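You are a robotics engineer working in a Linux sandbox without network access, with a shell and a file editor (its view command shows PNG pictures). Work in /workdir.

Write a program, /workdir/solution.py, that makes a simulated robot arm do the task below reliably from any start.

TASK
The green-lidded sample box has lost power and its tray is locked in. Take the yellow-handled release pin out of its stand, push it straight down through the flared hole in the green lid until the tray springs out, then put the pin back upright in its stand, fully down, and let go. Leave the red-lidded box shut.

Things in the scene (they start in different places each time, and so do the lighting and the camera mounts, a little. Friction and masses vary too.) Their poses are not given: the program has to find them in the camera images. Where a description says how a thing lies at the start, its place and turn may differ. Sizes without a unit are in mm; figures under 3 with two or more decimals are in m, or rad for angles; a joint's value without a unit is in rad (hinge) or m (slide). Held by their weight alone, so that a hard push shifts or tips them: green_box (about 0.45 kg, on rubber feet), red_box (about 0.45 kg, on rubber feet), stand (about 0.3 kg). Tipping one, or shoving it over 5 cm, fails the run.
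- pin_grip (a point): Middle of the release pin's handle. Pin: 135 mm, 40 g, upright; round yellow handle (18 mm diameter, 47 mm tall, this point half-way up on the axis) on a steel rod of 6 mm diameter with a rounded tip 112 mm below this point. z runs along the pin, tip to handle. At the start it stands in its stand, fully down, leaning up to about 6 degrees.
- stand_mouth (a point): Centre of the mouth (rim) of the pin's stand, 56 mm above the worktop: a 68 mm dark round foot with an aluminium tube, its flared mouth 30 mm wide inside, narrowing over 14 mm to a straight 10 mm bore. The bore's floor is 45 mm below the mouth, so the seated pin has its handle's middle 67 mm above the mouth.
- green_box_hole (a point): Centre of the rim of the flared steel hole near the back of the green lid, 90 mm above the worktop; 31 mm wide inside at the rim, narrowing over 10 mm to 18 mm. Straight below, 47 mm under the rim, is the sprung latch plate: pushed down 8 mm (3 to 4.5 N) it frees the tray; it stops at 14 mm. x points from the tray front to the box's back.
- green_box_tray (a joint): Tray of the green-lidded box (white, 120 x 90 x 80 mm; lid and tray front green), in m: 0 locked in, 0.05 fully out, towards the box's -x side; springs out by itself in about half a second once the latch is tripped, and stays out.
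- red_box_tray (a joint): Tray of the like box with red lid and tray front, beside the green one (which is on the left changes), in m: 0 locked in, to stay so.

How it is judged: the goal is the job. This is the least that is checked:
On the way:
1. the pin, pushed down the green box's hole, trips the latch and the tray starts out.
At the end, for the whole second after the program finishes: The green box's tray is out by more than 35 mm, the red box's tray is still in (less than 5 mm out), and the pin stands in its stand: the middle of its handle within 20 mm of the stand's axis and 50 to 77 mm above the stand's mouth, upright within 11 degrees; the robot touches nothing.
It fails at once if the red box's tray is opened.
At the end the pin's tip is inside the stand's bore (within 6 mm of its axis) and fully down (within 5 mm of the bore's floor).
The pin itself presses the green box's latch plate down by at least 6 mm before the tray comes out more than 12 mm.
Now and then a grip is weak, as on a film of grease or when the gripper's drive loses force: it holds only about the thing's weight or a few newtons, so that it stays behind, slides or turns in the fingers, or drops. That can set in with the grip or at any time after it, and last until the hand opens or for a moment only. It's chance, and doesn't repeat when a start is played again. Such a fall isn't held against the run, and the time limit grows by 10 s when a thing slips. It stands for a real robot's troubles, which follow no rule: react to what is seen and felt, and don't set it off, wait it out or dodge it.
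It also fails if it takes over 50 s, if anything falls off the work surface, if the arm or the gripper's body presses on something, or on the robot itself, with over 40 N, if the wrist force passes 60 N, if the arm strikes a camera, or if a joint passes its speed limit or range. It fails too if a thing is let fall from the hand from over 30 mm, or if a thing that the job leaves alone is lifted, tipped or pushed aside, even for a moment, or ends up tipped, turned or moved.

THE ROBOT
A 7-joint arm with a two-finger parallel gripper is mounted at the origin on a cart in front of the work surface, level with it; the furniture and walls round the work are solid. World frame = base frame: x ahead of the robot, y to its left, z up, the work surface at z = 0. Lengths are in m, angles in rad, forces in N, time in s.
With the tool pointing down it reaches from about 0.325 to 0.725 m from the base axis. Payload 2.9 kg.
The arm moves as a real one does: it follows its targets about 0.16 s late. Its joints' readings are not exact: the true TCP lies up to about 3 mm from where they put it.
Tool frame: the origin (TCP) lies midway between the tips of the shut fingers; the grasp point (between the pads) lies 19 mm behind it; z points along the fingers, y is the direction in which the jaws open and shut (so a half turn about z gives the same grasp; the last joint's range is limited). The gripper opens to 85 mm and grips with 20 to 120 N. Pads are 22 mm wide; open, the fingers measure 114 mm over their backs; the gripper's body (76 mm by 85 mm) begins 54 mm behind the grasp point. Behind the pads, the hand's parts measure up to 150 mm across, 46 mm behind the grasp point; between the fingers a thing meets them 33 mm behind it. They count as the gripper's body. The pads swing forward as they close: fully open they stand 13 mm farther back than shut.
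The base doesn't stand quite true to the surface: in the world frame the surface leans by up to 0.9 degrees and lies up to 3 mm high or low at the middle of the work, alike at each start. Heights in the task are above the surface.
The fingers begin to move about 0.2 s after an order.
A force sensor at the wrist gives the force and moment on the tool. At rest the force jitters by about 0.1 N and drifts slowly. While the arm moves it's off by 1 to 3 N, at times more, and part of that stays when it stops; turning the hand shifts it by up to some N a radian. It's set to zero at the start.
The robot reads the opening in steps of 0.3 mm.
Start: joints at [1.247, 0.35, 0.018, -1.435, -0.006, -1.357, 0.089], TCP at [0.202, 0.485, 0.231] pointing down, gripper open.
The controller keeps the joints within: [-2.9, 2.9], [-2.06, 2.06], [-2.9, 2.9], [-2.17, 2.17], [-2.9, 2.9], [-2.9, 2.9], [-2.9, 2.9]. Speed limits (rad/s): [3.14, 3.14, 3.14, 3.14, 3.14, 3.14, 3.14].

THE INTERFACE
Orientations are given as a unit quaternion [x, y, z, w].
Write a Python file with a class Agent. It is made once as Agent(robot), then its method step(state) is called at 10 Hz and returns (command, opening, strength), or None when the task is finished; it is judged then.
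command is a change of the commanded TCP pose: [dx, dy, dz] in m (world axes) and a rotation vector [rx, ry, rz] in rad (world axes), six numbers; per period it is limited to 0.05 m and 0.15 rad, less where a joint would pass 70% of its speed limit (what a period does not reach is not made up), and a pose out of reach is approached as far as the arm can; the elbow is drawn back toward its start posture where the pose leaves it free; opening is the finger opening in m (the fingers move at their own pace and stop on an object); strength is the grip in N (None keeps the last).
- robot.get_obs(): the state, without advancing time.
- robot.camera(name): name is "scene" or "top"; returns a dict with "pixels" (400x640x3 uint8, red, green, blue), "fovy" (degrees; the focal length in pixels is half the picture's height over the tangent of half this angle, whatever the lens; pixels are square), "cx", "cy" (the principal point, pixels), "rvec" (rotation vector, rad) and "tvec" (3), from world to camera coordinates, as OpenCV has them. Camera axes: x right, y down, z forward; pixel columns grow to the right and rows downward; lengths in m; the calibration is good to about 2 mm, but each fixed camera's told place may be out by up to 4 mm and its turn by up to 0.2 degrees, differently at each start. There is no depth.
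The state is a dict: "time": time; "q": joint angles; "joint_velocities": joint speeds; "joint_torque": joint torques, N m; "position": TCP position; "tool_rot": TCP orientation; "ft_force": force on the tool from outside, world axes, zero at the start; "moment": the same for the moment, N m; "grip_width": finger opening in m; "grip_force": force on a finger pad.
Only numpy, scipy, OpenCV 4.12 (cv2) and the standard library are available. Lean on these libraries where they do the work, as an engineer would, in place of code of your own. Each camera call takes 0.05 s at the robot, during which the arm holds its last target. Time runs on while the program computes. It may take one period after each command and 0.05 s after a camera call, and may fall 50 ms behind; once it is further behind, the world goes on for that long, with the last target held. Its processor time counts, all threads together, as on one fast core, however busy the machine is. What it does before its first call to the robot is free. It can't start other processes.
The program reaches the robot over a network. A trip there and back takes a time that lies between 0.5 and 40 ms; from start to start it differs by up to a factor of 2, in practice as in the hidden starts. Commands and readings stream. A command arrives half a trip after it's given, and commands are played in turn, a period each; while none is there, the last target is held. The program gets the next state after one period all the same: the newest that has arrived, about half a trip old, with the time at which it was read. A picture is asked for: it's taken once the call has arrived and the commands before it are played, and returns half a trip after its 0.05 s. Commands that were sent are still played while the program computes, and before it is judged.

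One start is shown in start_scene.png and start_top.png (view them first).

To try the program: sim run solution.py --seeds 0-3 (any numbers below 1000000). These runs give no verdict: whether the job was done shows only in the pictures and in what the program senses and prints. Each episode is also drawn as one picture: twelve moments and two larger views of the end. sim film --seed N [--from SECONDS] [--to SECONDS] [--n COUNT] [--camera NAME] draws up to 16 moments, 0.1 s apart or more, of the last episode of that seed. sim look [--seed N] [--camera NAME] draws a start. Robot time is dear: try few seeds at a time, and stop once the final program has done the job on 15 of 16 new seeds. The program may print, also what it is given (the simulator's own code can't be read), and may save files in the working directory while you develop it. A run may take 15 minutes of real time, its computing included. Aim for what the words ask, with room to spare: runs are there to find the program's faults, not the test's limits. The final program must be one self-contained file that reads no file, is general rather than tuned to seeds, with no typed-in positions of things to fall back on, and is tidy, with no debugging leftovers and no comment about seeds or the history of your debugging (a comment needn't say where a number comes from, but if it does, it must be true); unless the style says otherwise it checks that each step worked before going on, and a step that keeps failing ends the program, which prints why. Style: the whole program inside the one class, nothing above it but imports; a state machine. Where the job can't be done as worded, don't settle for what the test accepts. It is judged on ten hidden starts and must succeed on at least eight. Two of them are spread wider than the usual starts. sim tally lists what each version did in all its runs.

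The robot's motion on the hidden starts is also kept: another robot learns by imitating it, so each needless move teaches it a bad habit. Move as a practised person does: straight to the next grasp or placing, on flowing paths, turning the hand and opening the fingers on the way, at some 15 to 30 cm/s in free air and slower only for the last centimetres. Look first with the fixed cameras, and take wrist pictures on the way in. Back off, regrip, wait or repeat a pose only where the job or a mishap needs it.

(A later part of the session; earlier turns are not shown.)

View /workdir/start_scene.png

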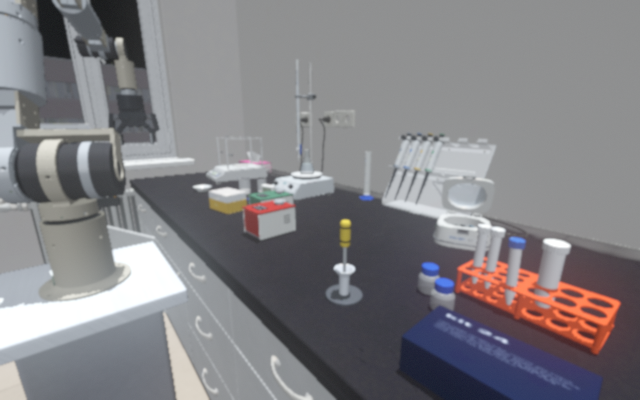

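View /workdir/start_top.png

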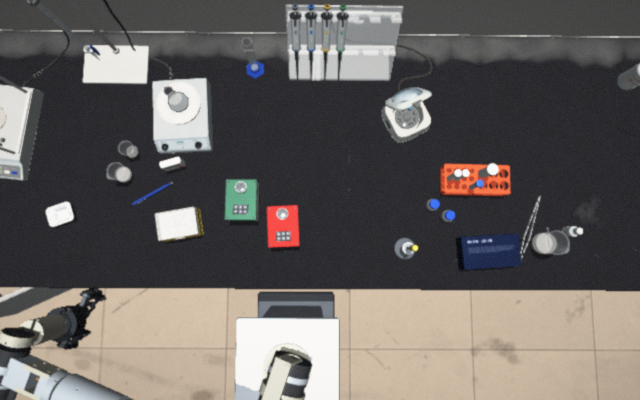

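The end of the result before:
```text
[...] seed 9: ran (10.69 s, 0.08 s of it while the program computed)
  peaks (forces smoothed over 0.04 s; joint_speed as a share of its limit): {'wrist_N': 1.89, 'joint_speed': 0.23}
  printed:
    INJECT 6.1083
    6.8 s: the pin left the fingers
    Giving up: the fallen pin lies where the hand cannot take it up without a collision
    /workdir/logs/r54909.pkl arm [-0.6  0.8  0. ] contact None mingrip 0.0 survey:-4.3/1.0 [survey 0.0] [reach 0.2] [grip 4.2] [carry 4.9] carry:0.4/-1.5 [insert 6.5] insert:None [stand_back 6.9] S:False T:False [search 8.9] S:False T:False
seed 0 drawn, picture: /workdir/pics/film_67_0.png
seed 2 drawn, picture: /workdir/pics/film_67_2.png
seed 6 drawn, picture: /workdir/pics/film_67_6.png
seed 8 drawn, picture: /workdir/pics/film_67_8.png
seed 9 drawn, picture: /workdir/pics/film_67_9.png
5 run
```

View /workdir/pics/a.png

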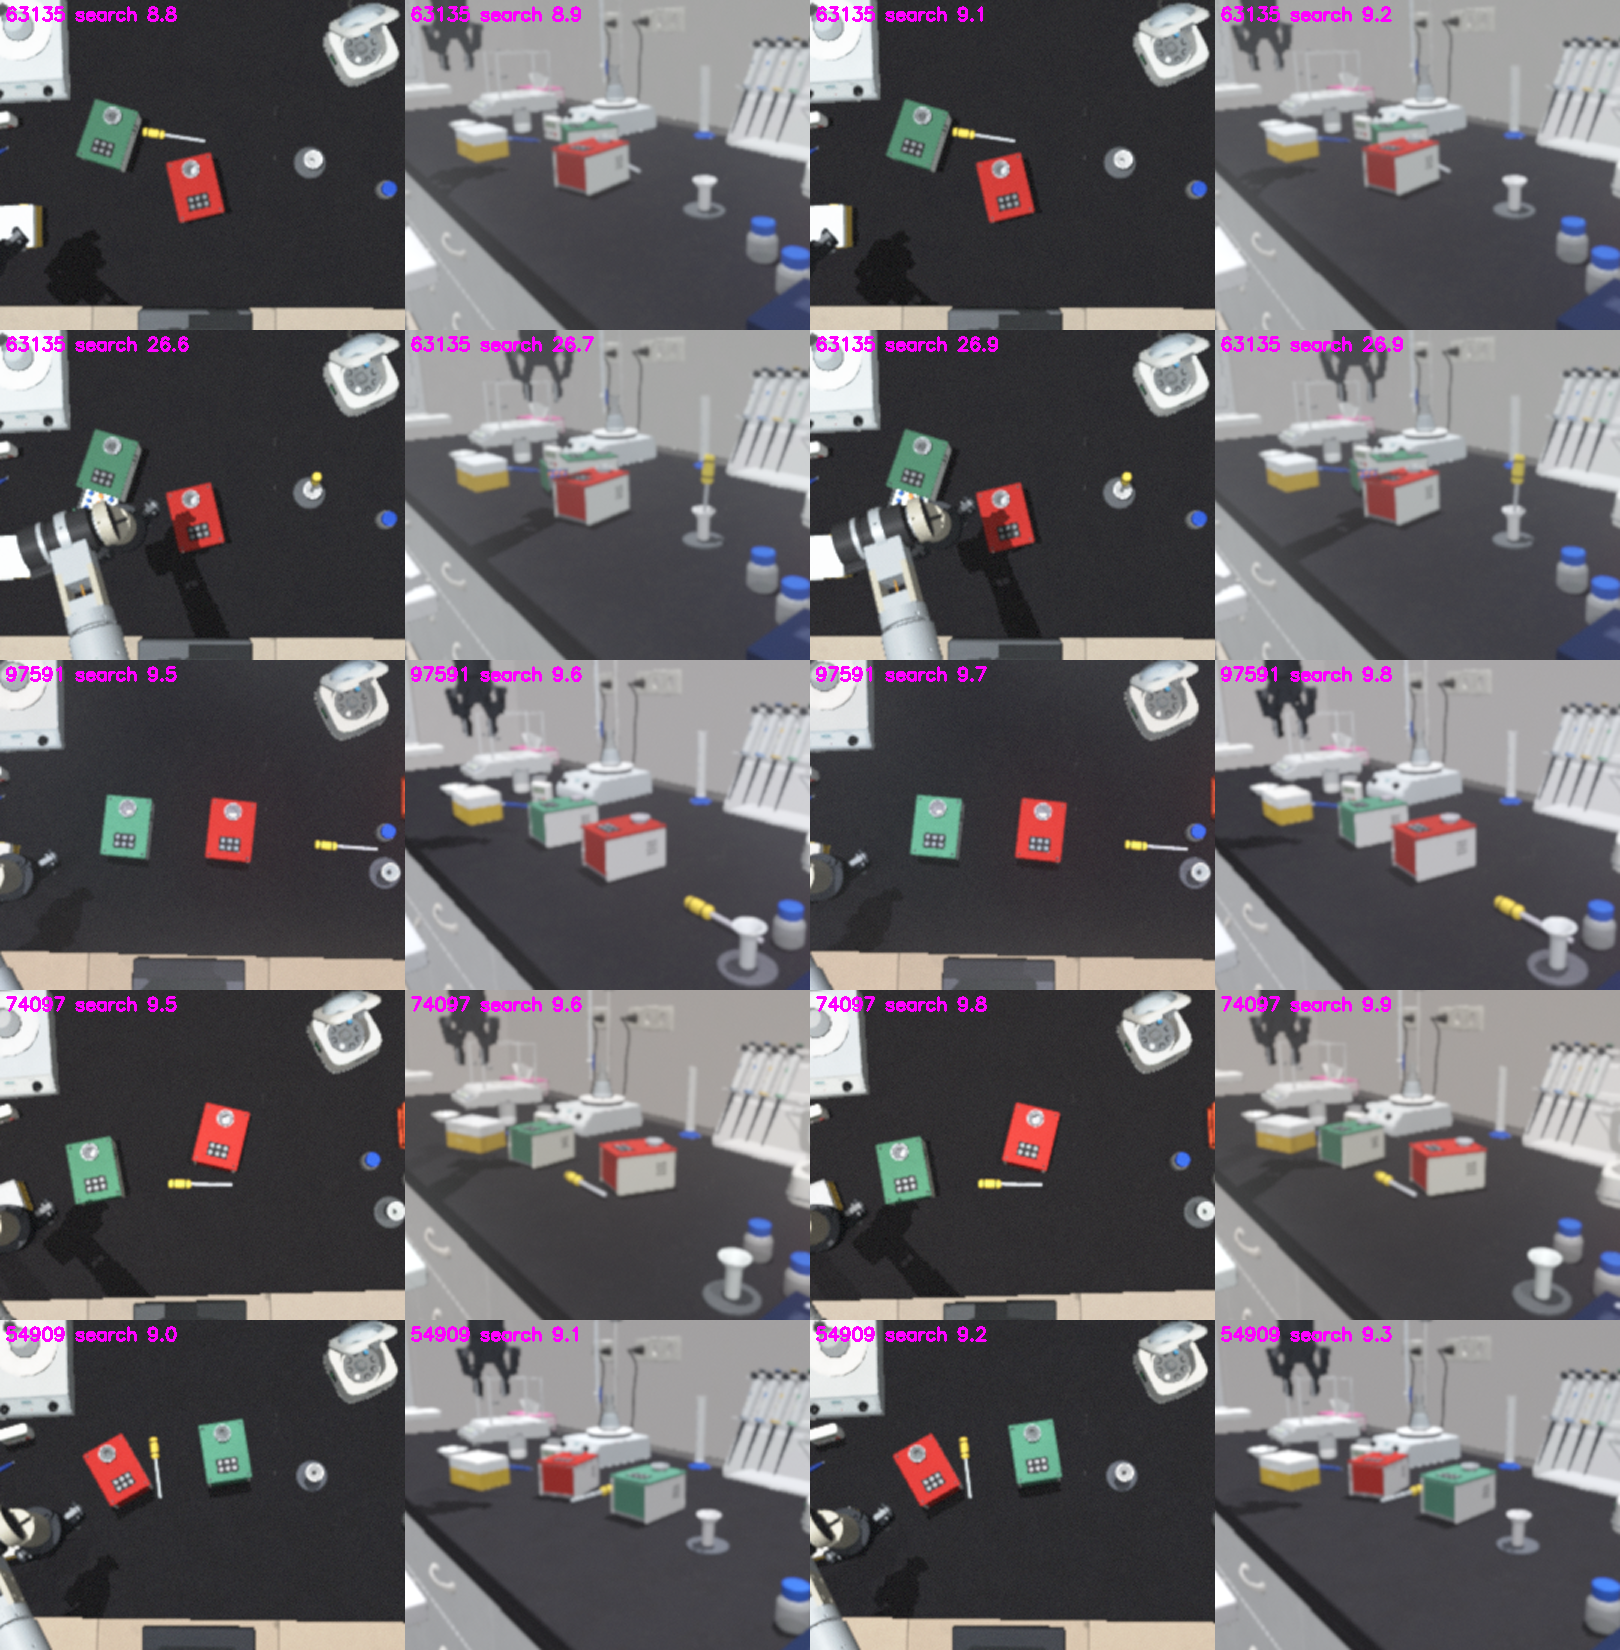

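```bash
cd /workdir; python3 lg.py logs/r34343.pkl 9.3 15.3 | cut -c1-120; cat > v7.py <<'E'
from rep import *
np.set_printoptions(precision=2,suppress=True,linewidth=200)
for f in sys.argv[1:]:
    a,r,L,P=load(f)
    i=[i for i,p in enumerate(P) if p[0]=='search' and p[1]=='top'][1]
    r.i=i-1;t=a.look('top');s=a.look('scene');x=a.find_pin(t,s);a.aim=a.pose.copy()
    a.map_heights();b=np.arctan2(x.axis[1],x.axis[0]);print(x.middle,a.red.centre,a.red.back)
    for sl in (40,30,20,10,0):
        p=a.grasp_pose(x.tip,x.axis,b,np.radians(sl));print(sl,p,[round(a.overlap(p,np.zeros(3),o),3) for o in(.038,.03)],[a.follow(a.q,[a.aim,np.r_[p[:2],.195,p[3:]],p],np.zeros(3)) is not None])
    cv2.imwrite('pics/b.png',(a.heights[::-1,::-1]*2000).astype(np.uint8))
E
python3 v7.py logs/r54909.pkl
```

View /workdir/pics/b.png

```text
9.38 press [629.8  34.0  38.2  35.2   0.0] [ 0.0 -0.4  0.0] [-0.3  0.2  2.0] 0 16.9 9.0
9.47 watch [629.8  34.0  38.2  35.2   0.0] [ 0.3 -0.4 -0.5] [-1.0  0.5  7.2] 0 16.9 9.0
9.72 set_down [629.8  34.0  40.6  35.2   0.0] [ 0.3 -0.4 -2.9] [-1.0  0.4  7.2] 0 16.9 9.0
9.82 set_down [629.8  34.0  43.0  35.2   0.0] [ 0.3 -0.4 -5.3] [-1.1  0.6  7.1] 0 16.9 9.0
9.93 set_down [629.8  34.0  43.0  35.2   0.0] [ 0.0 -0.5 -5.2] [-0.4  0.2  7.0] 0 16.9 9.0
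10.03 set_down [629.8  34.0  43.0  35.2   0.0] [-0.2 -0.6 -5.3] [0.2 0.3 6.8] 0 16.9 9.0
10.12 set_down [629.8  34.0  43.0  35.2   0.0] [-0.5 -0.6 -5.1] [1.0 0.5 4.7] 0 16.9 9.0
10.22 set_down [629.2  33.6 133.6  35.2   0.0] [-1.3 -0.7 -4.7] [0.6 0.1 2.4] 24 16.9 9.0
10.32 grip [629.2  33.6 133.6  35.2   0.0] [-1.8 -0.5 -4.5] [ 0.1 -0.0  0.7] 0 16.9 9.0
10.43 grip [629.2  33.6 133.6  35.2   0.0] [-1.6  0.3 -4.2] [ 0.3  0.3 -0.2] 0 16.9 36.2
10.53 grip [629.2  33.6 133.6  35.2   0.0] [-1.0  0.8 -2.7] [0.5 0.5 0.3] 0 23.8 0.0
10.62 grip [629.2  33.6 133.6  35.2   0.0] [-0.6  0.6 -1.4] [0.1 0.1 0.1] 0 17.2 35.1
10.72 grip [627.9  33.4  38.3  34.9   0.0] [-0.1  0.2  0.0] [ 0.1 -0.2 -0.3] 0 17.2 35.1
10.82 insert [627.9  33.4  36.1  34.9   0.0] [ 0.2 -0.3  2.7] [ 0.0 -0.1 -0.1] 0 17.2 35.1
10.93 press [627.9  33.4  33.9  34.9   0.0] [ 0.4 -0.7  5.4] [ 0.0 -0.1 -0.0] 0 17.2 35.1
11.03 press [627.9  33.4  31.7  34.9   0.0] [ 0.5 -1.0  7.7] [ 0.1 -0.1 -0.2] 0 17.2 35.1
11.12 press [627.9  33.4  29.5  34.9   0.0] [ 1.5 -1.1  9.9] [ 0.1 -0.1  0.1] 0 17.2 35.1
11.22 press [627.9  33.4  27.3  34.9   0.0] [ 1.9 -1.0 10.5] [-0.1 -0.1 -0.1] 0 17.2 35.1
11.32 press [627.9  33.4  25.9  34.9   0.0] [ 2.2 -0.9 11.0] [-0.5  0.1  6.7] 0 17.2 35.9
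11.43 press [627.9  33.4  25.9  34.9   0.0] [ 2.4 -0.9 10.0] [-1.5 -0.1  7.6] 0 17.2 36.0
11.53 press [627.9  33.4  25.9  34.9   0.0] [ 2.5 -0.9  9.1] [-1.6 -0.1  8.0] 0 17.2 36.0
11.62 press [627.9  33.4  25.9  34.9   0.0] [ 2.5 -0.9  8.6] [-1.6 -0.1  7.6] 0 17.2 36.0
11.72 press [627.9  33.4  25.9  34.9   0.0] [ 2.7 -0.9  8.2] [-1.1 -0.2  7.7] 0 17.2 36.1
11.82 press [627.9  33.4  25.9  34.9   0.0] [ 2.7 -0.9  8.0] [-1.3 -0.3  8.2] 0 17.2 36.1
11.93 watch [627.9  33.4  25.9  34.9   0.0] [ 2.7 -0.8  8.1] [-1.4 -0.2  8.3] 0 17.2 36.1
12.18 watch [627.9  33.4  25.9  34.9   0.0] [ 2.7 -0.9  8.1] [-1.5 -0.2  8.5] 0 17.2 36.1
12.28 watch [627.9  33.4  25.9  34.9   0.0] [ 2.7 -0.9  8.1] [-1.5 -0.2  8.3] 0 17.2 36.1
12.53 watch [627.9  33.4  25.9  34.9   0.0] [ 2.7 -0.8  8.1] [-1.4 -0.1  8.5] 0 17.2 36.1
12.62 watch [627.9  33.4  25.9  34.9   0.0] [ 2.6 -0.9  8.0] [-1.3 -0.2  8.5] 0 17.2 36.1
12.88 press [627.9  33.4  23.7  34.9   0.0] [ 2.6 -1.0 10.2] [-1.4  0.2  8.1] 0 17.2 36.1
12.97 press [627.9  33.4  21.9  34.9   0.0] [ 2.7 -1.0 12.0] [-1.5  0.3  8.2] 0 17.2 36.1
13.07 press [627.9  33.4  21.9  34.9   0.0] [ 2.9 -1.0 11.1] [-1.5  0.0  8.3] 0 17.2 36.1
13.18 press [627.9  33.4  21.9  34.9   0.0] [ 2.9 -0.9  9.4] [-1.1 -0.1  7.8] 0 17.2 36.0
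13.28 press [627.9  33.4  21.9  34.9   0.0] [ 2.8 -1.0  8.4] [-1.1 -0.2  7.3] 0 17.2 35.9
13.38 press [627.9  33.4  21.9  34.9   0.0] [ 2.8 -0.9  7.8] [-0.9 -0.2  6.3] 0 17.2 35.9
13.47 press [627.9  33.4  21.9  34.9   0.0] [ 2.8 -0.9  7.7] [-0.9 -0.1  6.3] 0 17.2 35.9
13.57 watch [627.9  33.4  21.9  34.9   0.0] [ 2.8 -1.0  7.6] [-0.8 -0.1  5.9] 0 17.2 35.8
13.82 watch [627.9  33.4  21.9  34.9   0.0] [ 2.7 -1.0  7.5] [-0.8  0.0  6.0] 0 17.2 35.8
13.93 watch [627.9  33.4  21.9  34.9   0.0] [ 2.8 -1.0  7.6] [-0.8 -0.1  6.0] 0 17.2 35.8
14.18 watch [627.9  33.4  21.9  34.9   0.0] [ 2.8 -0.9  7.5] [-0.8 -0.1  6.1] 0 17.2 35.8
14.28 watch [627.9  33.4  21.9  34.9   0.0] [ 2.8 -1.0  7.5] [-0.7 -0.1  6.0] 0 17.2 35.8
14.53 press [627.9  33.4  19.7  34.9   0.0] [ 2.8 -1.0  9.7] [-0.8 -0.1  6.2] 0 17.2 35.8
14.62 press [627.9  33.4  17.9  34.9   0.0] [ 2.7 -1.0 11.4] [-0.9 -0.1  6.0] 0 17.2 35.8
14.72 press [627.9  33.4  17.9  34.9   0.0] [ 2.7 -1.0 10.2] [-0.5  0.0  4.2] 0 17.2 35.6
14.82 press [627.9  33.4  17.9  34.9   0.0] [ 2.4 -1.1  7.0] [0.1 0.3 4.5] 0 17.2 35.6
14.93 press [627.9  33.4  17.9  34.9   0.0] [ 2.3 -1.1  4.6] [0.1 0.1 8.6] 0 17.2 36.0
15.03 press [627.9  33.4  17.9  34.9   0.0] [ 2.3 -1.1  4.5] [-0.3  0.2  9.6] 0 17.2 36.2
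15.12 press [627.9  33.4  17.9  34.9   0.0] [ 2.3 -1.1  4.5] [-0.4  0.1  9.7] 0 17.2 36.2
15.22 watch [627.9  33.4  18.8  34.9   0.0] [ 2.4 -1.1  3.6] [-0.4  0.2  9.7] 0 17.2 36.2
[0.61 0.07 0.01] [0.56 0.14 0.08] [0.86 0.51 0.  ]
40 [0.61 0.07 0.01 0.14 0.7 ] [np.float64(0.017), 0.0] [False]
30 [0.61 0.07 0.01 0.14 0.52] [np.float64(0.025), np.float64(0.016)] [False]
20 [0.61 0.07 0.01 0.14 0.35] [np.float64(0.023), np.float64(0.023)] [True]
10 [0.61 0.07 0.   0.14 0.17] [np.float64(0.025), np.float64(0.022)] [True]
0 [0.61 0.07 0.   0.14 0.  ] [np.float64(0.023), np.float64(0.023)] [True]
```

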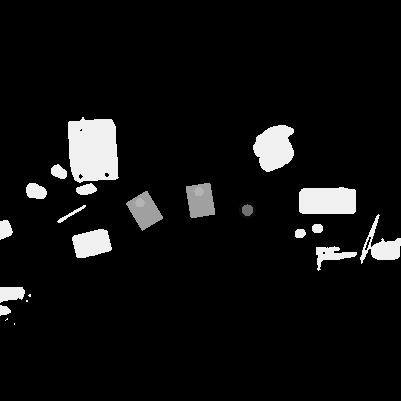

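```bash
cd /workdir; python3 - <<'E'
from ed import *
between('    def press(self):','    def watch(self):','''    def press(self):
        """Feels for the latch plate and pushes until the arm will coast to the wanted depth."""
        push, z = self.push()[2], self.pose[2]
        if not self.touched and push > self.TOUCH_FORCE:
            self.touched, self.depth_z = True, z + 0.001 - self.LATCH_STROKE
        coast = max(self.descent, 0.0) * self.LAG
        if push > self.STOP_FORCE or self.weak:
            self.halt()
            self.enter(self.watch)
        elif (z - coast > self.depth_z + 0.002 and self.aim[2] > self.depth_z - 0.008
              and self.tcp[2] - coast > self.RIM_Z + 0.008):
            self.nudge(-self.TOUCH_SPEED * self.DT * self.Z)
        elif self.idle >= 3:
            self.enter(self.watch)

''')
rep("            self.contact_z = None\n","            self.touched = False\n")
rep("    DT, SHUTTER = 0.1, 0.05\n","    DT, SHUTTER, LAG = 0.1, 0.05, 0.26      # period; camera call; from command to motion\n")
between("    def sense(self, state):","    def read_arm(",'''    def sense(self, state):
        time, z, width = self.time, self.tcp[2], self.width
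        self.read_arm(state)
        self.descent = (z - self.tcp[2]) / max(self.time - time, self.DT)
        self.width = state["grip_width"]
        self.jaws_moving = abs(self.width - width) > 0.0007
        self.weak = self.holding and state["grip_force"] < 0.6 * self.STRENGTH
        self.forces = self.forces[-4:] + [np.asarray(state["ft_force"])]
        if self.aim is None:
            self.aim = np.r_[self.START_TARGET, self.pose[3], 0.0]
            self.aim_rot = self.orientation(self.aim)
            self.tare()
        # The controller does not make up what it could not reach: at rest, start from where it is.
        patience = 6 if self.off_axis(self.aim) > 0.008 else 15
        if self.idle >= patience and np.linalg.norm(self.push()) < self.TOUCH_FORCE:
            self.aim, self.aim_rot, self.idle = self.pose.copy(), self.rot, 0

''')
rep("        self.forces = []\n","        self.time, self.tcp, self.width, self.forces = 0.0, self.START_TARGET, 0.0, []\n")
rep("abs(self.last_width - self.width) > 0.0007 or","self.jaws_moving or")
rep('''        self.opening = self.grasp_opening
        off = self.off_axis(self.goal)
        height = self.pose[2] - self.goal[2]
''','''        off, height = self.off_axis(self.goal), self.pose[2] - self.goal[2]
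        if height > 0.06:
            self.tare()
''')
rep("self.opening = self.grasp_opening = opening\n        self.grasp_speed = speed","self.opening, self.grasp_speed = opening, speed")
rep("self.RIM_RADIUS, 0.005, lambda","self.RIM_RADIUS, 0.009, lambda")
save()
E
cat > off2.py <<'E'
import pickle,glob,numpy as np,copy,cv2
from solution import Agent
np.set_printoptions(precision=1,suppress=True,linewidth=200,floatmode='fixed')
rng=np.random.default_rng(0);res={}
for f in sorted(glob.glob('data/p*.pkl')):
    d=pickle.load(open(f,'rb'));base=None
    for name,g in (('1',1),('.55',.55),('.7',.7),('1.4',1.4),('warm',np.array([1.1,1,.85])),('cool',np.array([.88,1,1.12]))):
        class R:
            def camera(s,n):c=dict(d[n][0]);c['pixels']=(c['pixels']*g+rng.normal(0,1.5*(name!='1'),(400,640,3))).clip(0,255).astype(np.uint8);return c
            def get_obs(s):return d['st']
        a=Agent(R());a.step(d['st'])
        if a.state.__name__!='reach': print('FAIL',f,name);continue
        v=np.r_[a.stand.floor[:2],a.green.floor[:2],a.scene_offset,a.goal[:2]]*1e3
        if base is None: base=v;res.setdefault('hole',[]).append(np.r_[(a.green.floor-a.green.centre)@a.green.back,(a.green.floor-a.green.centre)@np.cross(a.Z,a.green.back)]*1e3-[37,0])
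        else: res.setdefault(name,[]).append(v-base)
        if a.red is None: print('nored',f,name)
for k,v in res.items(): print(k,np.abs(v).max(0))
E
python3 off2.py
```

```text
0.0 s: cannot see the pin
FAIL data/p000.pkl warm
0.0 s: cannot see the pin
FAIL data/p001.pkl warm
0.0 s: cannot see the pin
FAIL data/p002.pkl warm
0.0 s: cannot see the pin
FAIL data/p003.pkl warm
0.0 s: cannot see the pin
FAIL data/p103574.pkl warm
0.0 s: cannot see the pin
FAIL data/p106552.pkl warm
0.0 s: cannot see the pin
FAIL data/p110876.pkl warm
0.0 s: cannot see the pin
FAIL data/p116066.pkl warm
0.0 s: cannot see the pin
FAIL data/p134343.pkl warm
0.0 s: cannot see the green box
FAIL data/p134343.pkl cool
0.0 s: cannot see the pin
FAIL data/p136354.pkl warm
0.0 s: cannot see the pin
FAIL data/p153264.pkl warm
0.0 s: cannot see the pin
FAIL data/p154909.pkl warm
0.0 s: cannot see the pin
FAIL data/p160108.pkl warm
0.0 s: cannot see the pin
FAIL data/p174097.pkl warm
0.0 s: cannot see the pin
FAIL data/p174655.pkl warm
0.0 s: cannot see the pin
FAIL data/p176058.pkl warm
0.0 s: cannot see the pin
FAIL data/p180314.pkl warm
0.0 s: cannot see the pin
FAIL data/p188054.pkl warm
0.0 s: cannot see the pin
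FAIL data/p188346.pkl warm
0.0 s: cannot see the pin
FAIL data/p189228.pkl warm
0.0 s: cannot see the pin
FAIL data/p189757.pkl warm
0.0 s: cannot see the pin
FAIL data/p197591.pkl warm
hole [1.6 2.7]
.55 [0.4 0.4 0.8 0.8 0.5 0.4 0.5 0.4 0.4]
.7 [0.4 0.3 0.7 1.1 0.5 0.4 0.5 0.5 0.3]
1.4 [0.6 0.6 2.2 1.5 0.4 0.4 1.0 0.6 0.7]
cool [0.4 0.3 1.3 1.9 0.6 0.6 0.5 0.5 0.4]
warm [0.6 1.3 1.1 0.8 0.3 0.5 0.0 0.9 1.3]
```

```bash
cd /workdir; python3 - <<'E'
import pickle,glob,numpy as np
np.set_printoptions(precision=3,suppress=True)
for n in('top','scene'):
  o=[]
  for f in sorted(glob.glob('data/p*.pkl')):
    im=pickle.load(open(f,'rb'))[n][0]['pixels'][::4,::4].reshape(-1,3).astype(float);m=im.min(1)
    w=np.median(im[(m>np.percentile(m,94))&(im.max(1)<254)],axis=0);o.append(np.r_[w/w[1],w[1]])
  o=np.array(o);print(n,o.min(0),o.mean(0),o.max(0))
E
```

```text
top [  0.979   1.      0.983 235.   ] [  0.993   1.      0.995 239.708] [  1.004   1.      1.013 242.   ]
scene [  0.977   1.      0.975 201.   ] [  1.003   1.      1.    219.417] [  1.033   1.      1.018 233.   ]
```

```bash
cd /workdir; sed -i 's/(self.yellowness(image) < 20)/(self.yellowness(image) < 30)/' solution.py; sed -i 's/\[1.1,1,.85\]/[1.06,1,.94]/; s/\[.88,1,1.12\]/[.94,1,1.06]/' off2.py; python3 off2.py; awk 'length>115{print FILENAME": "FNR": "length}' solution.py; sed -n 1,560p solution.py
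```

```text
hole [1.6 2.7]
.55 [0.4 0.4 0.8 0.8 0.5 0.4 0.5 0.3 0.6]
.7 [0.3 0.3 0.7 1.1 0.5 0.4 0.5 0.4 0.3]
1.4 [0.6 0.8 2.2 1.5 0.4 0.4 1.0 0.6 1.0]
warm [0.3 0.5 1.1 0.9 0.4 0.4 0.5 0.3 0.5]
cool [0.4 0.2 0.9 1.7 0.6 0.6 0.5 0.4 0.3]
from types import SimpleNamespace

import cv2
import numpy as np
from scipy.spatial.transform import Rotation


class Agent:
    """Trips the green box's latch with the release pin and returns the pin to its stand.

    States, one method each:
        survey -> reach -> grip -> carry -> insert -> press -> watch
               -> carry -> insert -> seat -> release -> done
    When the grip weakens or slides, the pin is rested in the hole or the stand and taken anew
    (set_down -> loosen -> grip); a lost one is looked for (stand_back -> search -> reach).

    Places are kept in the frame of the top camera's calibration; the scene camera and the
    arm are each tied to it by a measured offset. A pose is [x, y, z, yaw, pitch], with the
    jaws level; its position is the TCP's when the hand is empty, else the pin tip's.
    """

    DT, SHUTTER, LAG = 0.1, 0.05, 0.26      # period; camera call; from command to motion
    X, Y, Z = np.eye(3)

    # Pin, measured from its tip; stand and box, heights above the worktop.
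    PIN_MIDDLE, PIN_CROWN, HANDLE_RADIUS = 0.112, 0.132, 0.009
    MOUTH_Z, BORE_FLOOR_Z, MOUTH_RADIUS, FOOT_RADIUS = 0.056, 0.011, 0.019, 0.034
    LID_Z, RIM_Z, PLATE_Z, RIM_RADIUS = 0.080, 0.090, 0.043, 0.0185
    LID_HALF, HOLE_BACK = np.array([0.062, 0.047]), 0.037
    TRAY_OUT = 0.036
    LATCH_STROKE = 0.012        # between the trip at 8 mm and the stop at 14 mm

    # Hand and arm.
    GRASP_BACK = 0.019
    STRENGTH, OPEN, AJAR = 35.0, 0.050, 0.032
    HELD_WIDTH = (0.014, 0.021)
    START_TARGET = np.array([0.202, 0.485, 0.231])
    START_JOINTS = np.array([1.247, 0.35, 0.018, -1.435, -0.006, -1.357, 0.089])
    JOINT_LIMITS = np.array([2.9, 2.06, 2.9, 2.17, 2.9, 2.9, 2.9])
    JOINT_AXES = np.array([Z, Y, Z, -Y, Z, -Y, Z])
    LINKS = np.array([[0, 0.0656, 0.2278], [0, 0, 0.4239], [0, -0.057, 0], [0, 0, 0.3853],
                      [0, -0.0526, 0], [0, 0, 0], [0, 0, 0.3128]])     # fitted to the readings
    WORK_RADIUS, CAMERA_CLEARANCE = 0.68, 0.25

    # Motion.
    SPEED, LIFT_SPEED, ENTRY_SPEED, TOUCH_SPEED, TURN_SPEED = 0.30, 0.20, 0.06, 0.022, 0.9
    ACCELERATION = 0.5
    CARRY_Z, HOVER_Z = 0.125, 0.195
    TOUCH_FORCE, STOP_FORCE = 2.5, 14.0
    SLIDE_LIMIT = 0.008
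    MAX_TRIES, STATE_TICKS = 5, 120

    def __init__(self, robot):
        self.robot = robot
        self.state, self.ticks = self.survey, 0
        self.tries = {}
        self.arm_offset, self.scene_offset = np.zeros(3), np.zeros(3)
        self.aim = self.aim_rot = None      # commanded pose; commanded orientation in full
        self.plan = np.zeros((0, 5))        # pose increments of the coming periods
        self.lever = np.zeros(3)            # from the TCP to the steered point, tool axes
        self.sink_speed, self.idle = 0.0, 0
        self.opening = self.OPEN
        self.holding = self.regripped_in_hole = self.hand_sighted = False
        self.pressed = self.tray_seen = False
        self.time, self.tcp, self.width, self.forces = 0.0, self.START_TARGET, 0.0, []

    def step(self, state):
        self.sense(state)
        if self.holding and self.width < self.HELD_WIDTH[0]:
            self.lose("the pin left the fingers")
        elif self.ticks > self.STATE_TICKS:
            self.stop(f"no progress in state '{self.state.__name__}'")
        self.ticks += 1
        if self.state is not None:
            self.state()
        if self.state is None:
            return None
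        return self.next_command(), self.opening, self.STRENGTH

    def enter(self, state):
        self.state, self.ticks = state, 0

    def stop(self, why):
        print("Giving up:", why)
        self.enter(None)

    def may_retry(self, trouble):
        """Counts a mishap; ends the program if it keeps coming back."""
        self.tries[trouble] = self.tries.get(trouble, 0) + 1
        if self.tries[trouble] >= self.MAX_TRIES:
            self.stop(f"{trouble}, {self.MAX_TRIES} times")
            return False
        print(f"{self.time:.1f} s: {trouble}")
        return True

    # ------------------------------------------------------------------ states

    def survey(self):
        """Finds the boxes, the stand and the pin, and ties the scene camera to the top one."""
        top, scene = self.look("top"), self.look("scene")
        self.green, self.red = self.find_box(top, self.greenness), self.find_box(top, self.redness)
        self.stand = self.find_stand(top)
        if self.green is None or self.stand is None:
            self.may_retry("cannot see the green box" if self.green is None else "cannot see the pin")
            return
        self.first = {"top": top, "scene": scene}
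        tip, axis = self.pin_in_stand(top, self.stand.crown)
        middle = tip + self.PIN_MIDDLE * axis
        seen = self.handle_offset(scene, middle)
        if seen is not None:
            self.scene_offset = -seen
            scene.offset = self.scene_offset
        sight = self.stand.floor - scene.eye
        self.facing = np.arctan2(sight[1], sight[0])    # the camera looks between the jaws
        self.begin_upright_grasp(tip, axis)

    def reach(self):
        """Comes over the handle and sinks until the pads are on either side of it."""
        self.steer(self.goal)
        if len(self.plan) > 3 and self.sink_speed == 0.0:
            return
        off, height = self.off_axis(self.goal), self.pose[2] - self.goal[2]
        if height > 0.06:
            self.tare()
        if not self.hand_sighted and off < 0.004 and height < 0.06:
            self.sight_hand()
        if self.ticks > 3 and self.push()[2] > 8.0:
            self.halt()
            if height > 0.008:
                self.lose("the fingers met something on the way to the handle")
                return
            self.goal[2] = self.pose[2] + 0.003
            self.stroke((self.goal - self.aim) * [0, 0, 1, 0, 0])
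            self.enter(self.grip)
            return
        straddling = (off < 0.02 and len(self.plan) == 0) or off < 0.01 or height < 0.03
        self.sink(self.goal[2] + (0.0 if straddling else 0.055), self.grasp_speed)
        if height < 0.016 and off < 0.004 and len(self.plan) == 0 and self.aim[2] < self.goal[2] + 0.001:
            self.enter(self.grip)

    def grip(self):
        """Closes on the handle and notes where the pin's tip is in the hand."""
        self.opening = 0.0
        if self.push()[2] > 3 * self.TOUCH_FORCE:      # the pads swing forward as they close
            self.nudge(0.0015 * self.Z)
        closing = self.jaws_moving or self.width > self.HELD_WIDTH[1]
        if self.ticks < 4 or (closing and self.ticks < 15):
            return
        if not self.HELD_WIDTH[0] < self.width < self.HELD_WIDTH[1]:
            self.lose("the fingers missed the handle")
            return
        lever = self.rot.inv().apply(self.pin_tip - self.tcp)
        self.set_lever(lever * [1, 0, 1])
        self.holding, self.slid = True, False
        self.begin_carry(self.stand if self.pressed else self.green)

    def carry(self):
        """Lifts the pin and takes it over the target; a failing grip turns back while it can."""
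        if not self.lift_checked and self.pose[2] > self.lift_start[2] + 0.025:
            self.lift_checked = True
            self.check_slide()
        can_regrip = self.source is self.stand or (self.source is self.green and not self.regripped_in_hole)
        if (self.weak or self.slid) and can_regrip and np.linalg.norm((self.aim - self.lift_start)[:2]) < 0.03:
            self.halt()
            self.socket, self.goal, self.regrip_due = self.source, self.lift_start, True
            self.begin_insert()
        elif len(self.plan) <= 2:
            self.begin_insert()

    def insert(self):
        """Lowers the tip through the flare to the plate or the floor, giving way to its sides."""
        socket, tip_z, push = self.socket, self.pose[2], self.push()
        self.steer(self.goal)
        if not self.entry_checked and len(self.plan) == 0 and self.ticks > 3 * self.regrip_due:
            self.entry_checked = True
            self.check_slide()
            tip_z = self.pose[2]
        if self.regrip_due and not self.entry_checked:
            return
        if tip_z > socket.rim_z + 0.008:
            self.tare()
            centred = self.off_axis(self.goal) < 0.005
            if centred and self.entry_checked:
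                self.sink(socket.rim_z + 0.005, self.LIFT_SPEED, self.ENTRY_SPEED)
            else:
                self.sink(socket.rim_z + 0.015, self.LIFT_SPEED)
        elif tip_z > socket.floor[2] + 0.012:
            self.give_way(push)
            if push[2] > 2 * self.TOUCH_FORCE:
                self.sink_speed = 0.0
                self.nudge(max(tip_z - 0.001 - self.aim[2], 0) * self.Z)
                self.check_slide()
                if self.pose[2] > socket.floor[2] + 0.012 and (push[2] > self.STOP_FORCE or self.ticks > 45):
                    self.back_out(push)
            elif push[2] > self.TOUCH_FORCE:
                self.sink(socket.floor[2], self.TOUCH_SPEED)
            else:
                self.sink(socket.floor[2] + 0.003, self.ENTRY_SPEED, self.TOUCH_SPEED)
        elif self.regrip_due or (socket is self.green and (self.weak or self.slid)):
            self.begin_set_down()
        else:
            self.touched = False
            self.depth_z = socket.floor[2] - self.LATCH_STROKE - 0.005
            self.enter(self.seat if socket is self.stand else self.press)
            self.state()

    def press(self):
        """Feels for the latch plate and pushes until the arm will coast to the wanted depth."""
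        push, z = self.push()[2], self.pose[2]
        if not self.touched and push > self.TOUCH_FORCE:
            self.touched, self.depth_z = True, z + 0.001 - self.LATCH_STROKE
        coast = max(self.descent, 0.0) * self.LAG
        if push > self.STOP_FORCE or self.weak:
            self.halt()
            self.enter(self.watch)
        elif (z - coast > self.depth_z + 0.002 and self.aim[2] > self.depth_z - 0.008
              and self.tcp[2] - coast > self.RIM_Z + 0.008):
            self.nudge(-self.TOUCH_SPEED * self.DT * self.Z)
        elif self.idle >= 3:
            self.enter(self.watch)

    def watch(self):
        """Holds the plate down until the tray is seen to come out."""
        if self.ticks % 2 == 0:
            return
        scene = self.look("scene")
        self.tray_seen = bool(self.tray_from_aside(scene) or self.tray_from_above(self.look("top")))
        self.pressed = self.tray_seen
        self.check_slide(scene)
        if self.slid or self.weak:
            self.begin_set_down()
        elif self.tray_seen:
            self.begin_carry(self.stand)
        elif self.ticks >= 5:
            if self.push()[2] < self.STOP_FORCE - 3.0 and self.depth_z > self.PLATE_Z - 0.026:
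                self.depth_z -= 0.004
                self.enter(self.press)
            elif self.may_retry("the tray was not seen to come out"):
                self.pressed = True
                self.begin_carry(self.stand)

    def seat(self):
        """Lowers the pin until it is felt to stand on the bore's floor."""
        floor = self.stand.floor[2]
        if self.push()[2] > self.TOUCH_FORCE or self.pose[2] < floor - 0.004:
            self.halt()
            self.let_go(self.OPEN)
            self.enter(self.release)
        elif self.aim[2] > floor:
            self.sink(floor, self.ENTRY_SPEED, self.TOUCH_SPEED)
        else:
            self.sink(floor - 0.009, self.TOUCH_SPEED / 2)

    def release(self):
        """Lifts the opened hand off the handle and checks the outcome."""
        if self.ticks == 2:
            self.stroke([0, 0, self.HOVER_Z - 0.01 - self.aim[2], 0, 0], self.LIFT_SPEED)
        if self.ticks <= 2 or len(self.plan):
            return
        scene = self.look("scene")
        if self.seen_in_stand(scene) is None:
            self.lose("the pin is not seen standing in its stand")
        elif self.tray_seen or self.tray_from_aside(scene) or self.tray_from_above(self.look("top")):
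            self.finish()
        else:
            self.lose("the tray is not seen to be out")

    def set_down(self):
        """Rests the pin on the plate or the floor, unloaded, so that no spring can throw it."""
        loaded = self.push()[2] > self.TOUCH_FORCE
        if loaded:
            self.rest_z = max(self.rest_z, self.pose[2] + 0.002)
        gap = self.rest_z - self.aim[2] - self.plan[:, 2].sum()
        if gap > 0.0005:
            self.stroke([0, 0, gap, 0, 0])
        else:
            self.sink(self.rest_z, self.ENTRY_SPEED)
        if loaded or len(self.plan) or self.pose[2] > self.rest_z + 0.003:
            return
        if self.socket is self.stand:
            self.let_go(self.OPEN)
            self.enter(self.retake)
        else:
            # A free pin topples off the latch plate, so here the jaws part for one period only.
            self.pin_tip, self.regripped_in_hole = self.pose[:3].copy(), True
            self.let_go(self.AJAR - 0.008)
            self.enter(self.grip)

    def retake(self):
        """Sees how the pin has settled in its stand and goes straight for its handle again."""
        if self.ticks < 7:
            return
        scene = self.look("scene")
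        middle = self.stand.floor + self.PIN_MIDDLE * self.Z
        seen = self.seen_in_stand(scene)
        if seen is None:
            self.enter(self.stand_back)
        elif self.tray_seen:
            self.enter(self.release)
        else:
            lean = self.unproject(scene, self.project(scene, middle + seen), middle[2] - 0.0005) - middle
            lean *= min(1.0, 0.012 / np.linalg.norm(lean))
            axis = middle + lean - self.stand.floor
            self.begin_upright_grasp(self.stand.floor, axis / np.linalg.norm(axis))

    def stand_back(self):
        """Takes the empty hand up and aside, out of the top camera's view of the mishap."""
        if self.ticks == 1:
            wanted = [self.aim] + [self.green.centre] * (self.pressed and not self.tray_seen)
            bearing = min(max(np.arctan2(place[1], place[0]) for place in wanted) + 0.6, self.START_JOINTS[0])
            self.goal = np.array([0.46 * np.cos(bearing), 0.46 * np.sin(bearing),
                                  self.HOVER_Z + 0.02, self.facing, 0.0])
            self.travel(self.goal, self.HOVER_Z - 0.03, self.goal[2], delay=2)
        elif len(self.plan) == 0:
            self.sighting = None
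            self.enter(self.search)

    def search(self):
        """Finds the pin wherever it has come to rest, and plans how to take it up again."""
        top, scene = self.look("top"), self.look("scene")
        tray_out = self.tray_seen or self.tray_from_aside(scene) or self.tray_from_above(top)
        if tray_out is not None:
            self.pressed = self.tray_seen = tray_out
        found, before = self.find_pin(top, scene), self.sighting
        self.sighting = found
        if found is None or (found.socket is self.stand and self.pressed and not self.tray_seen):
            if self.ticks >= 3 and self.may_retry("cannot see the " + ("tray" if found else "pin")):
                self.enter(self.stand_back)
        elif before is not None and np.linalg.norm(found.middle - before.middle) < 0.002:
            if found.socket is self.stand and self.pressed:
                self.finish()
            elif found.socket is self.stand:
                self.begin_upright_grasp(found.tip, found.axis)
            else:
                self.begin_slanted_grasp(found.tip, found.axis, found.socket)

    # ------------------------------------------------------------- transitions

    def begin_grasp(self, tip, axis, socket, yaw, pitch, opening, speed):
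        self.pin_tip, self.socket = tip, socket
        self.hold_pitch = pitch - np.arctan2(axis @ self.heading(yaw), axis[2])
        self.goal = self.grasp_pose(tip, axis, yaw, pitch)
        self.opening, self.grasp_speed = opening, speed
        if self.off_axis(self.goal) < 0.03 and np.abs(self.goal - self.aim)[3:].max() < 0.2:
            self.stroke(self.goal - self.aim, self.ENTRY_SPEED * 2)
        else:
            self.travel(self.goal, self.HOVER_Z - 0.03, self.HOVER_Z)
        self.enter(self.reach)

    def begin_upright_grasp(self, tip, axis):
        """The hand takes on the pin's lean along the pads; the jaws right the rest of it."""
        ahead = self.heading(self.facing)
        sideways = axis @ np.cross(self.Z, ahead)
        pitch = np.arctan2(axis @ ahead, axis[2])
        opening = min(self.OPEN + 2 * self.PIN_CROWN * abs(sideways), 0.085)
        axis = np.sin(pitch) * ahead + np.cos(pitch) * self.Z
        self.begin_grasp(tip, axis, self.stand, self.facing, pitch, opening, self.LIFT_SPEED)

    def begin_slanted_grasp(self, tip, axis, socket):
        grasp = self.choose_slanted_grasp(tip, axis)
        if grasp is None:
            self.stop("the fallen pin lies where the hand cannot take it up without a collision")
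        else:
            self.begin_grasp(tip, axis, socket, *grasp, self.AJAR + 0.006, 0.10)

    def begin_carry(self, socket):
        self.source, self.socket = self.socket, socket
        self.lift_start, self.lift_checked, self.regrip_due = self.aim.copy(), False, False
        lean = self.aim[4] - self.hold_pitch
        if self.source is socket and abs(lean) < 0.12:
            self.goal = self.aim.copy()
            self.begin_insert()
            self.entry_checked = True
            return
        yaw = self.aim[3]
        if not self.held_upright():
            yaw = self.choose_hold_yaw(self.q, self.aim, self.lever, self.hold_pitch, socket)
            if yaw is None:
                self.stop("the arm cannot bring the pin upright over its target")
                return
        self.goal = np.r_[socket.floor, yaw, self.hold_pitch]
        if self.source is not None and abs(lean) > 0.15:
            # A pin that leans in a hole is drawn out along its own axis.
            draw = (self.source.rim_z - self.aim[2]) * (self.Z + np.tan(lean) * self.heading(self.aim[3]))
            self.stroke(np.r_[draw, 0, 0], 2 * self.ENTRY_SPEED)
            self.source = None
        leave_z = self.CARRY_Z - 0.02 if self.source is None else self.source.rim_z + 0.012
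        self.travel(self.goal, leave_z, self.CARRY_Z, delay=max(len(self.plan) - 2, 0))
        self.enter(self.carry)

    def begin_insert(self):
        self.entry_checked = False
        self.enter(self.insert)

    def back_out(self, push):
        """The tip is stuck on the rim: lifts it and aims again, off to the side it was pushed."""
        self.halt()
        if not self.may_retry("the pin's tip is stuck at the mouth"):
            return
        side = push[:2]
        if np.linalg.norm(side) < 0.2 * push[2]:
            side = self.heading(self.facing + np.pi * self.tries["the pin's tip is stuck at the mouth"])[:2]
        self.goal[:2] += 0.008 * side / np.linalg.norm(side)
        self.source, self.lift_checked = None, True
        self.travel(self.goal, self.socket.rim_z + 0.008, self.socket.rim_z + 0.02)
        self.enter(self.carry)

    def begin_set_down(self):
        """A grip that fails twice in the hole is renewed in the stand instead."""
        if not self.may_retry("the grip is failing"):
            return
        if self.socket is self.green and self.regripped_in_hole:
            self.begin_carry(self.stand)
            self.regrip_due, self.regripped_in_hole = not self.pressed, False
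            self.source = None
        else:
            self.rest_z = self.socket.floor[2]
            self.enter(self.set_down)

    def let_go(self, opening):
        self.holding, self.opening = False, opening
        self.set_lever(np.zeros(3))

    def lose(self, trouble):
        """The hand is, or should be, empty: looks for the pin, in the stand first if over it."""
        self.halt()
        self.let_go(self.OPEN)
        if self.may_retry(trouble):
            over_stand = self.off_axis(self.stand.floor) < 0.03 and self.state != self.release
            self.enter(self.retake if over_stand and self.held_upright() else self.stand_back)

    def finish(self):
        print("Done: the tray is out and the pin is back in its stand.")
        self.enter(None)

    # ------------------------------------------------------ sensing and motion

    def sense(self, state):
        time, z, width = self.time, self.tcp[2], self.width
        self.read_arm(state)
        self.descent = (z - self.tcp[2]) / max(self.time - time, self.DT)
        self.width = state["grip_width"]
        self.jaws_moving = abs(self.width - width) > 0.0007
        self.weak = self.holding and state["grip_force"] < 0.6 * self.STRENGTH
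        self.forces = self.forces[-4:] + [np.asarray(state["ft_force"])]
        if self.aim is None:
            self.aim = np.r_[self.START_TARGET, self.pose[3], 0.0]
            self.aim_rot = self.orientation(self.aim)
            self.tare()
        # The controller does not make up what it could not reach: at rest, start from where it is.
        patience = 6 if self.off_axis(self.aim) > 0.008 else 15
        if self.idle >= patience and np.linalg.norm(self.push()) < self.TOUCH_FORCE:
            self.aim, self.aim_rot, self.idle = self.pose.copy(), self.rot, 0

    def read_arm(self, state):
        self.time, self.q = state["time"], np.asarray(state["q"])
        self.tcp = state["position"] - self.arm_offset
        self.rot = Rotation.from_quat(state["tool_rot"])
        _, jaws, fingers = self.rot.as_matrix().T
        yaw = np.arctan2(jaws[0], -jaws[1])
        if self.aim is not None:
            yaw += 2 * np.pi * np.round((self.aim[3] - yaw) / (2 * np.pi))
        pitch = np.arctan2(-fingers @ self.heading(yaw), -fingers[2])
        self.pose = np.r_[self.tcp + self.rot.apply(self.lever), yaw, pitch]

    def tare(self):
        self.force_zero = np.median(self.forces, axis=0)

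    def push(self):
        return self.forces[-1] - self.force_zero

    def off_axis(self, goal):
        return np.linalg.norm(self.pose[:2] - goal[:2])

    def held_upright(self):
        return abs(self.hold_pitch) < 0.05 and abs(np.sin(self.aim[3] - self.facing)) < 0.2

    def set_lever(self, lever):
        self.aim[:3] += self.orientation(self.aim).apply(lever - self.lever)
        self.pose[:3] += self.rot.apply(lever - self.lever)
        self.lever = lever

    @staticmethod
    def heading(yaw):
        return np.array([np.cos(yaw), np.sin(yaw), 0.0])

    @staticmethod
    def orientation(pose):
        return Rotation.from_euler("ZYX", [pose[3], pose[4], np.pi])

    def profile(self, delta, speed):
        """Shares of a move done in each period: smooth start, steady speed, smooth stop."""
        seconds = max(np.linalg.norm(delta[:3]) / speed, np.linalg.norm(delta[3:]) / self.TURN_SPEED)
        ramp = int(np.clip(round(20 * np.sqrt(seconds * speed)), 2, 6))
        shares = np.convolve(np.ones(int(np.ceil(seconds / self.DT + 1e-6))), np.hanning(ramp + 2)[1:-1])
        return shares / shares.sum()

    def stroke(self, delta, speed=ENTRY_SPEED, delay=0):
        """Lays a smooth move over those already planned; returns its running shares."""
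        delta = np.asarray(delta, float)
        shares = self.profile(delta, speed)
        end = delay + len(shares)
        self.plan = np.pad(self.plan, ((0, max(end - len(self.plan), 0)), (0, 0)))
        self.plan[delay:end] += np.outer(shares, delta)
        return np.cumsum(shares)

    def travel(self, goal, leave_z, cruise_z, delay=0):
        """Goes to the cruising height, blending into the way across once above leave_z."""
        start = self.aim + self.plan.sum(axis=0)
        rise, across = cruise_z - start[2], (goal - start) * [1, 1, 0, 1, 1]
        if rise > 0:
            done = self.stroke([0, 0, rise, 0, 0], self.LIFT_SPEED, delay)
            delay += int(np.searchsorted(start[2] + rise * done, leave_z))
        else:
            across[2] = rise
        self.stroke(across, self.SPEED, delay)
        self.sink_speed = 0.0

    def steer(self, goal):
        """Makes the planned motion end over the goal."""
        rest = (goal - self.aim - self.plan.sum(axis=0)) * [1, 1, 0, 1, 1]
        if np.linalg.norm(rest[:2]) > 0.0005 or np.linalg.norm(rest[3:]) > 0.01:
            self.stroke(rest)

    def nudge(self, shift):
        if len(self.plan) == 0:
            self.plan = np.zeros((1, 5))
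        self.plan[0, :3] += shift

    def sink(self, z, speed, end_speed=0.0):
        """One period of a descent that comes to z with end_speed."""
        rest = max(self.aim[2] + self.plan[:, 2].sum() - z, 0.0)
        braking = np.sqrt(end_speed ** 2 + self.ACCELERATION * rest)
        self.sink_speed = min(speed, braking, self.sink_speed + self.ACCELERATION * self.DT)
        if end_speed == 0.0:
            self.sink_speed = min(self.sink_speed, rest / self.DT)
        if self.sink_speed > 1e-6:
            self.nudge(-self.sink_speed * self.DT * self.Z)

    def give_way(self, push):
        """Shifts the goal along a sideways push on the pin."""
        size = np.linalg.norm(push[:2])
        if size > 1.5:
            shift = np.r_[push[:2], 0] / size * min(0.0005 * (size - 1.0), 0.001)
            self.goal[:3] += shift
            self.nudge(shift)

    def halt(self):
        """Drops the planned motion and takes back the lead of a descent over the arm."""
        self.plan, self.sink_speed = np.zeros((0, 5)), 0.0
        self.nudge(max(self.pose[2] - self.aim[2], 0.0) * self.Z)

    def next_command(self):
        move = self.plan[0] if len(self.plan) else np.zeros(5)
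        self.plan = self.plan[1:]
        self.idle = 0 if move.any() else self.idle + 1
        self.aim = self.aim + move
        rot = self.orientation(self.aim)
        shift = move[:3] - rot.apply(self.lever) + self.aim_rot.apply(self.lever)
        turn = (rot * self.aim_rot.inv()).as_rotvec()
```

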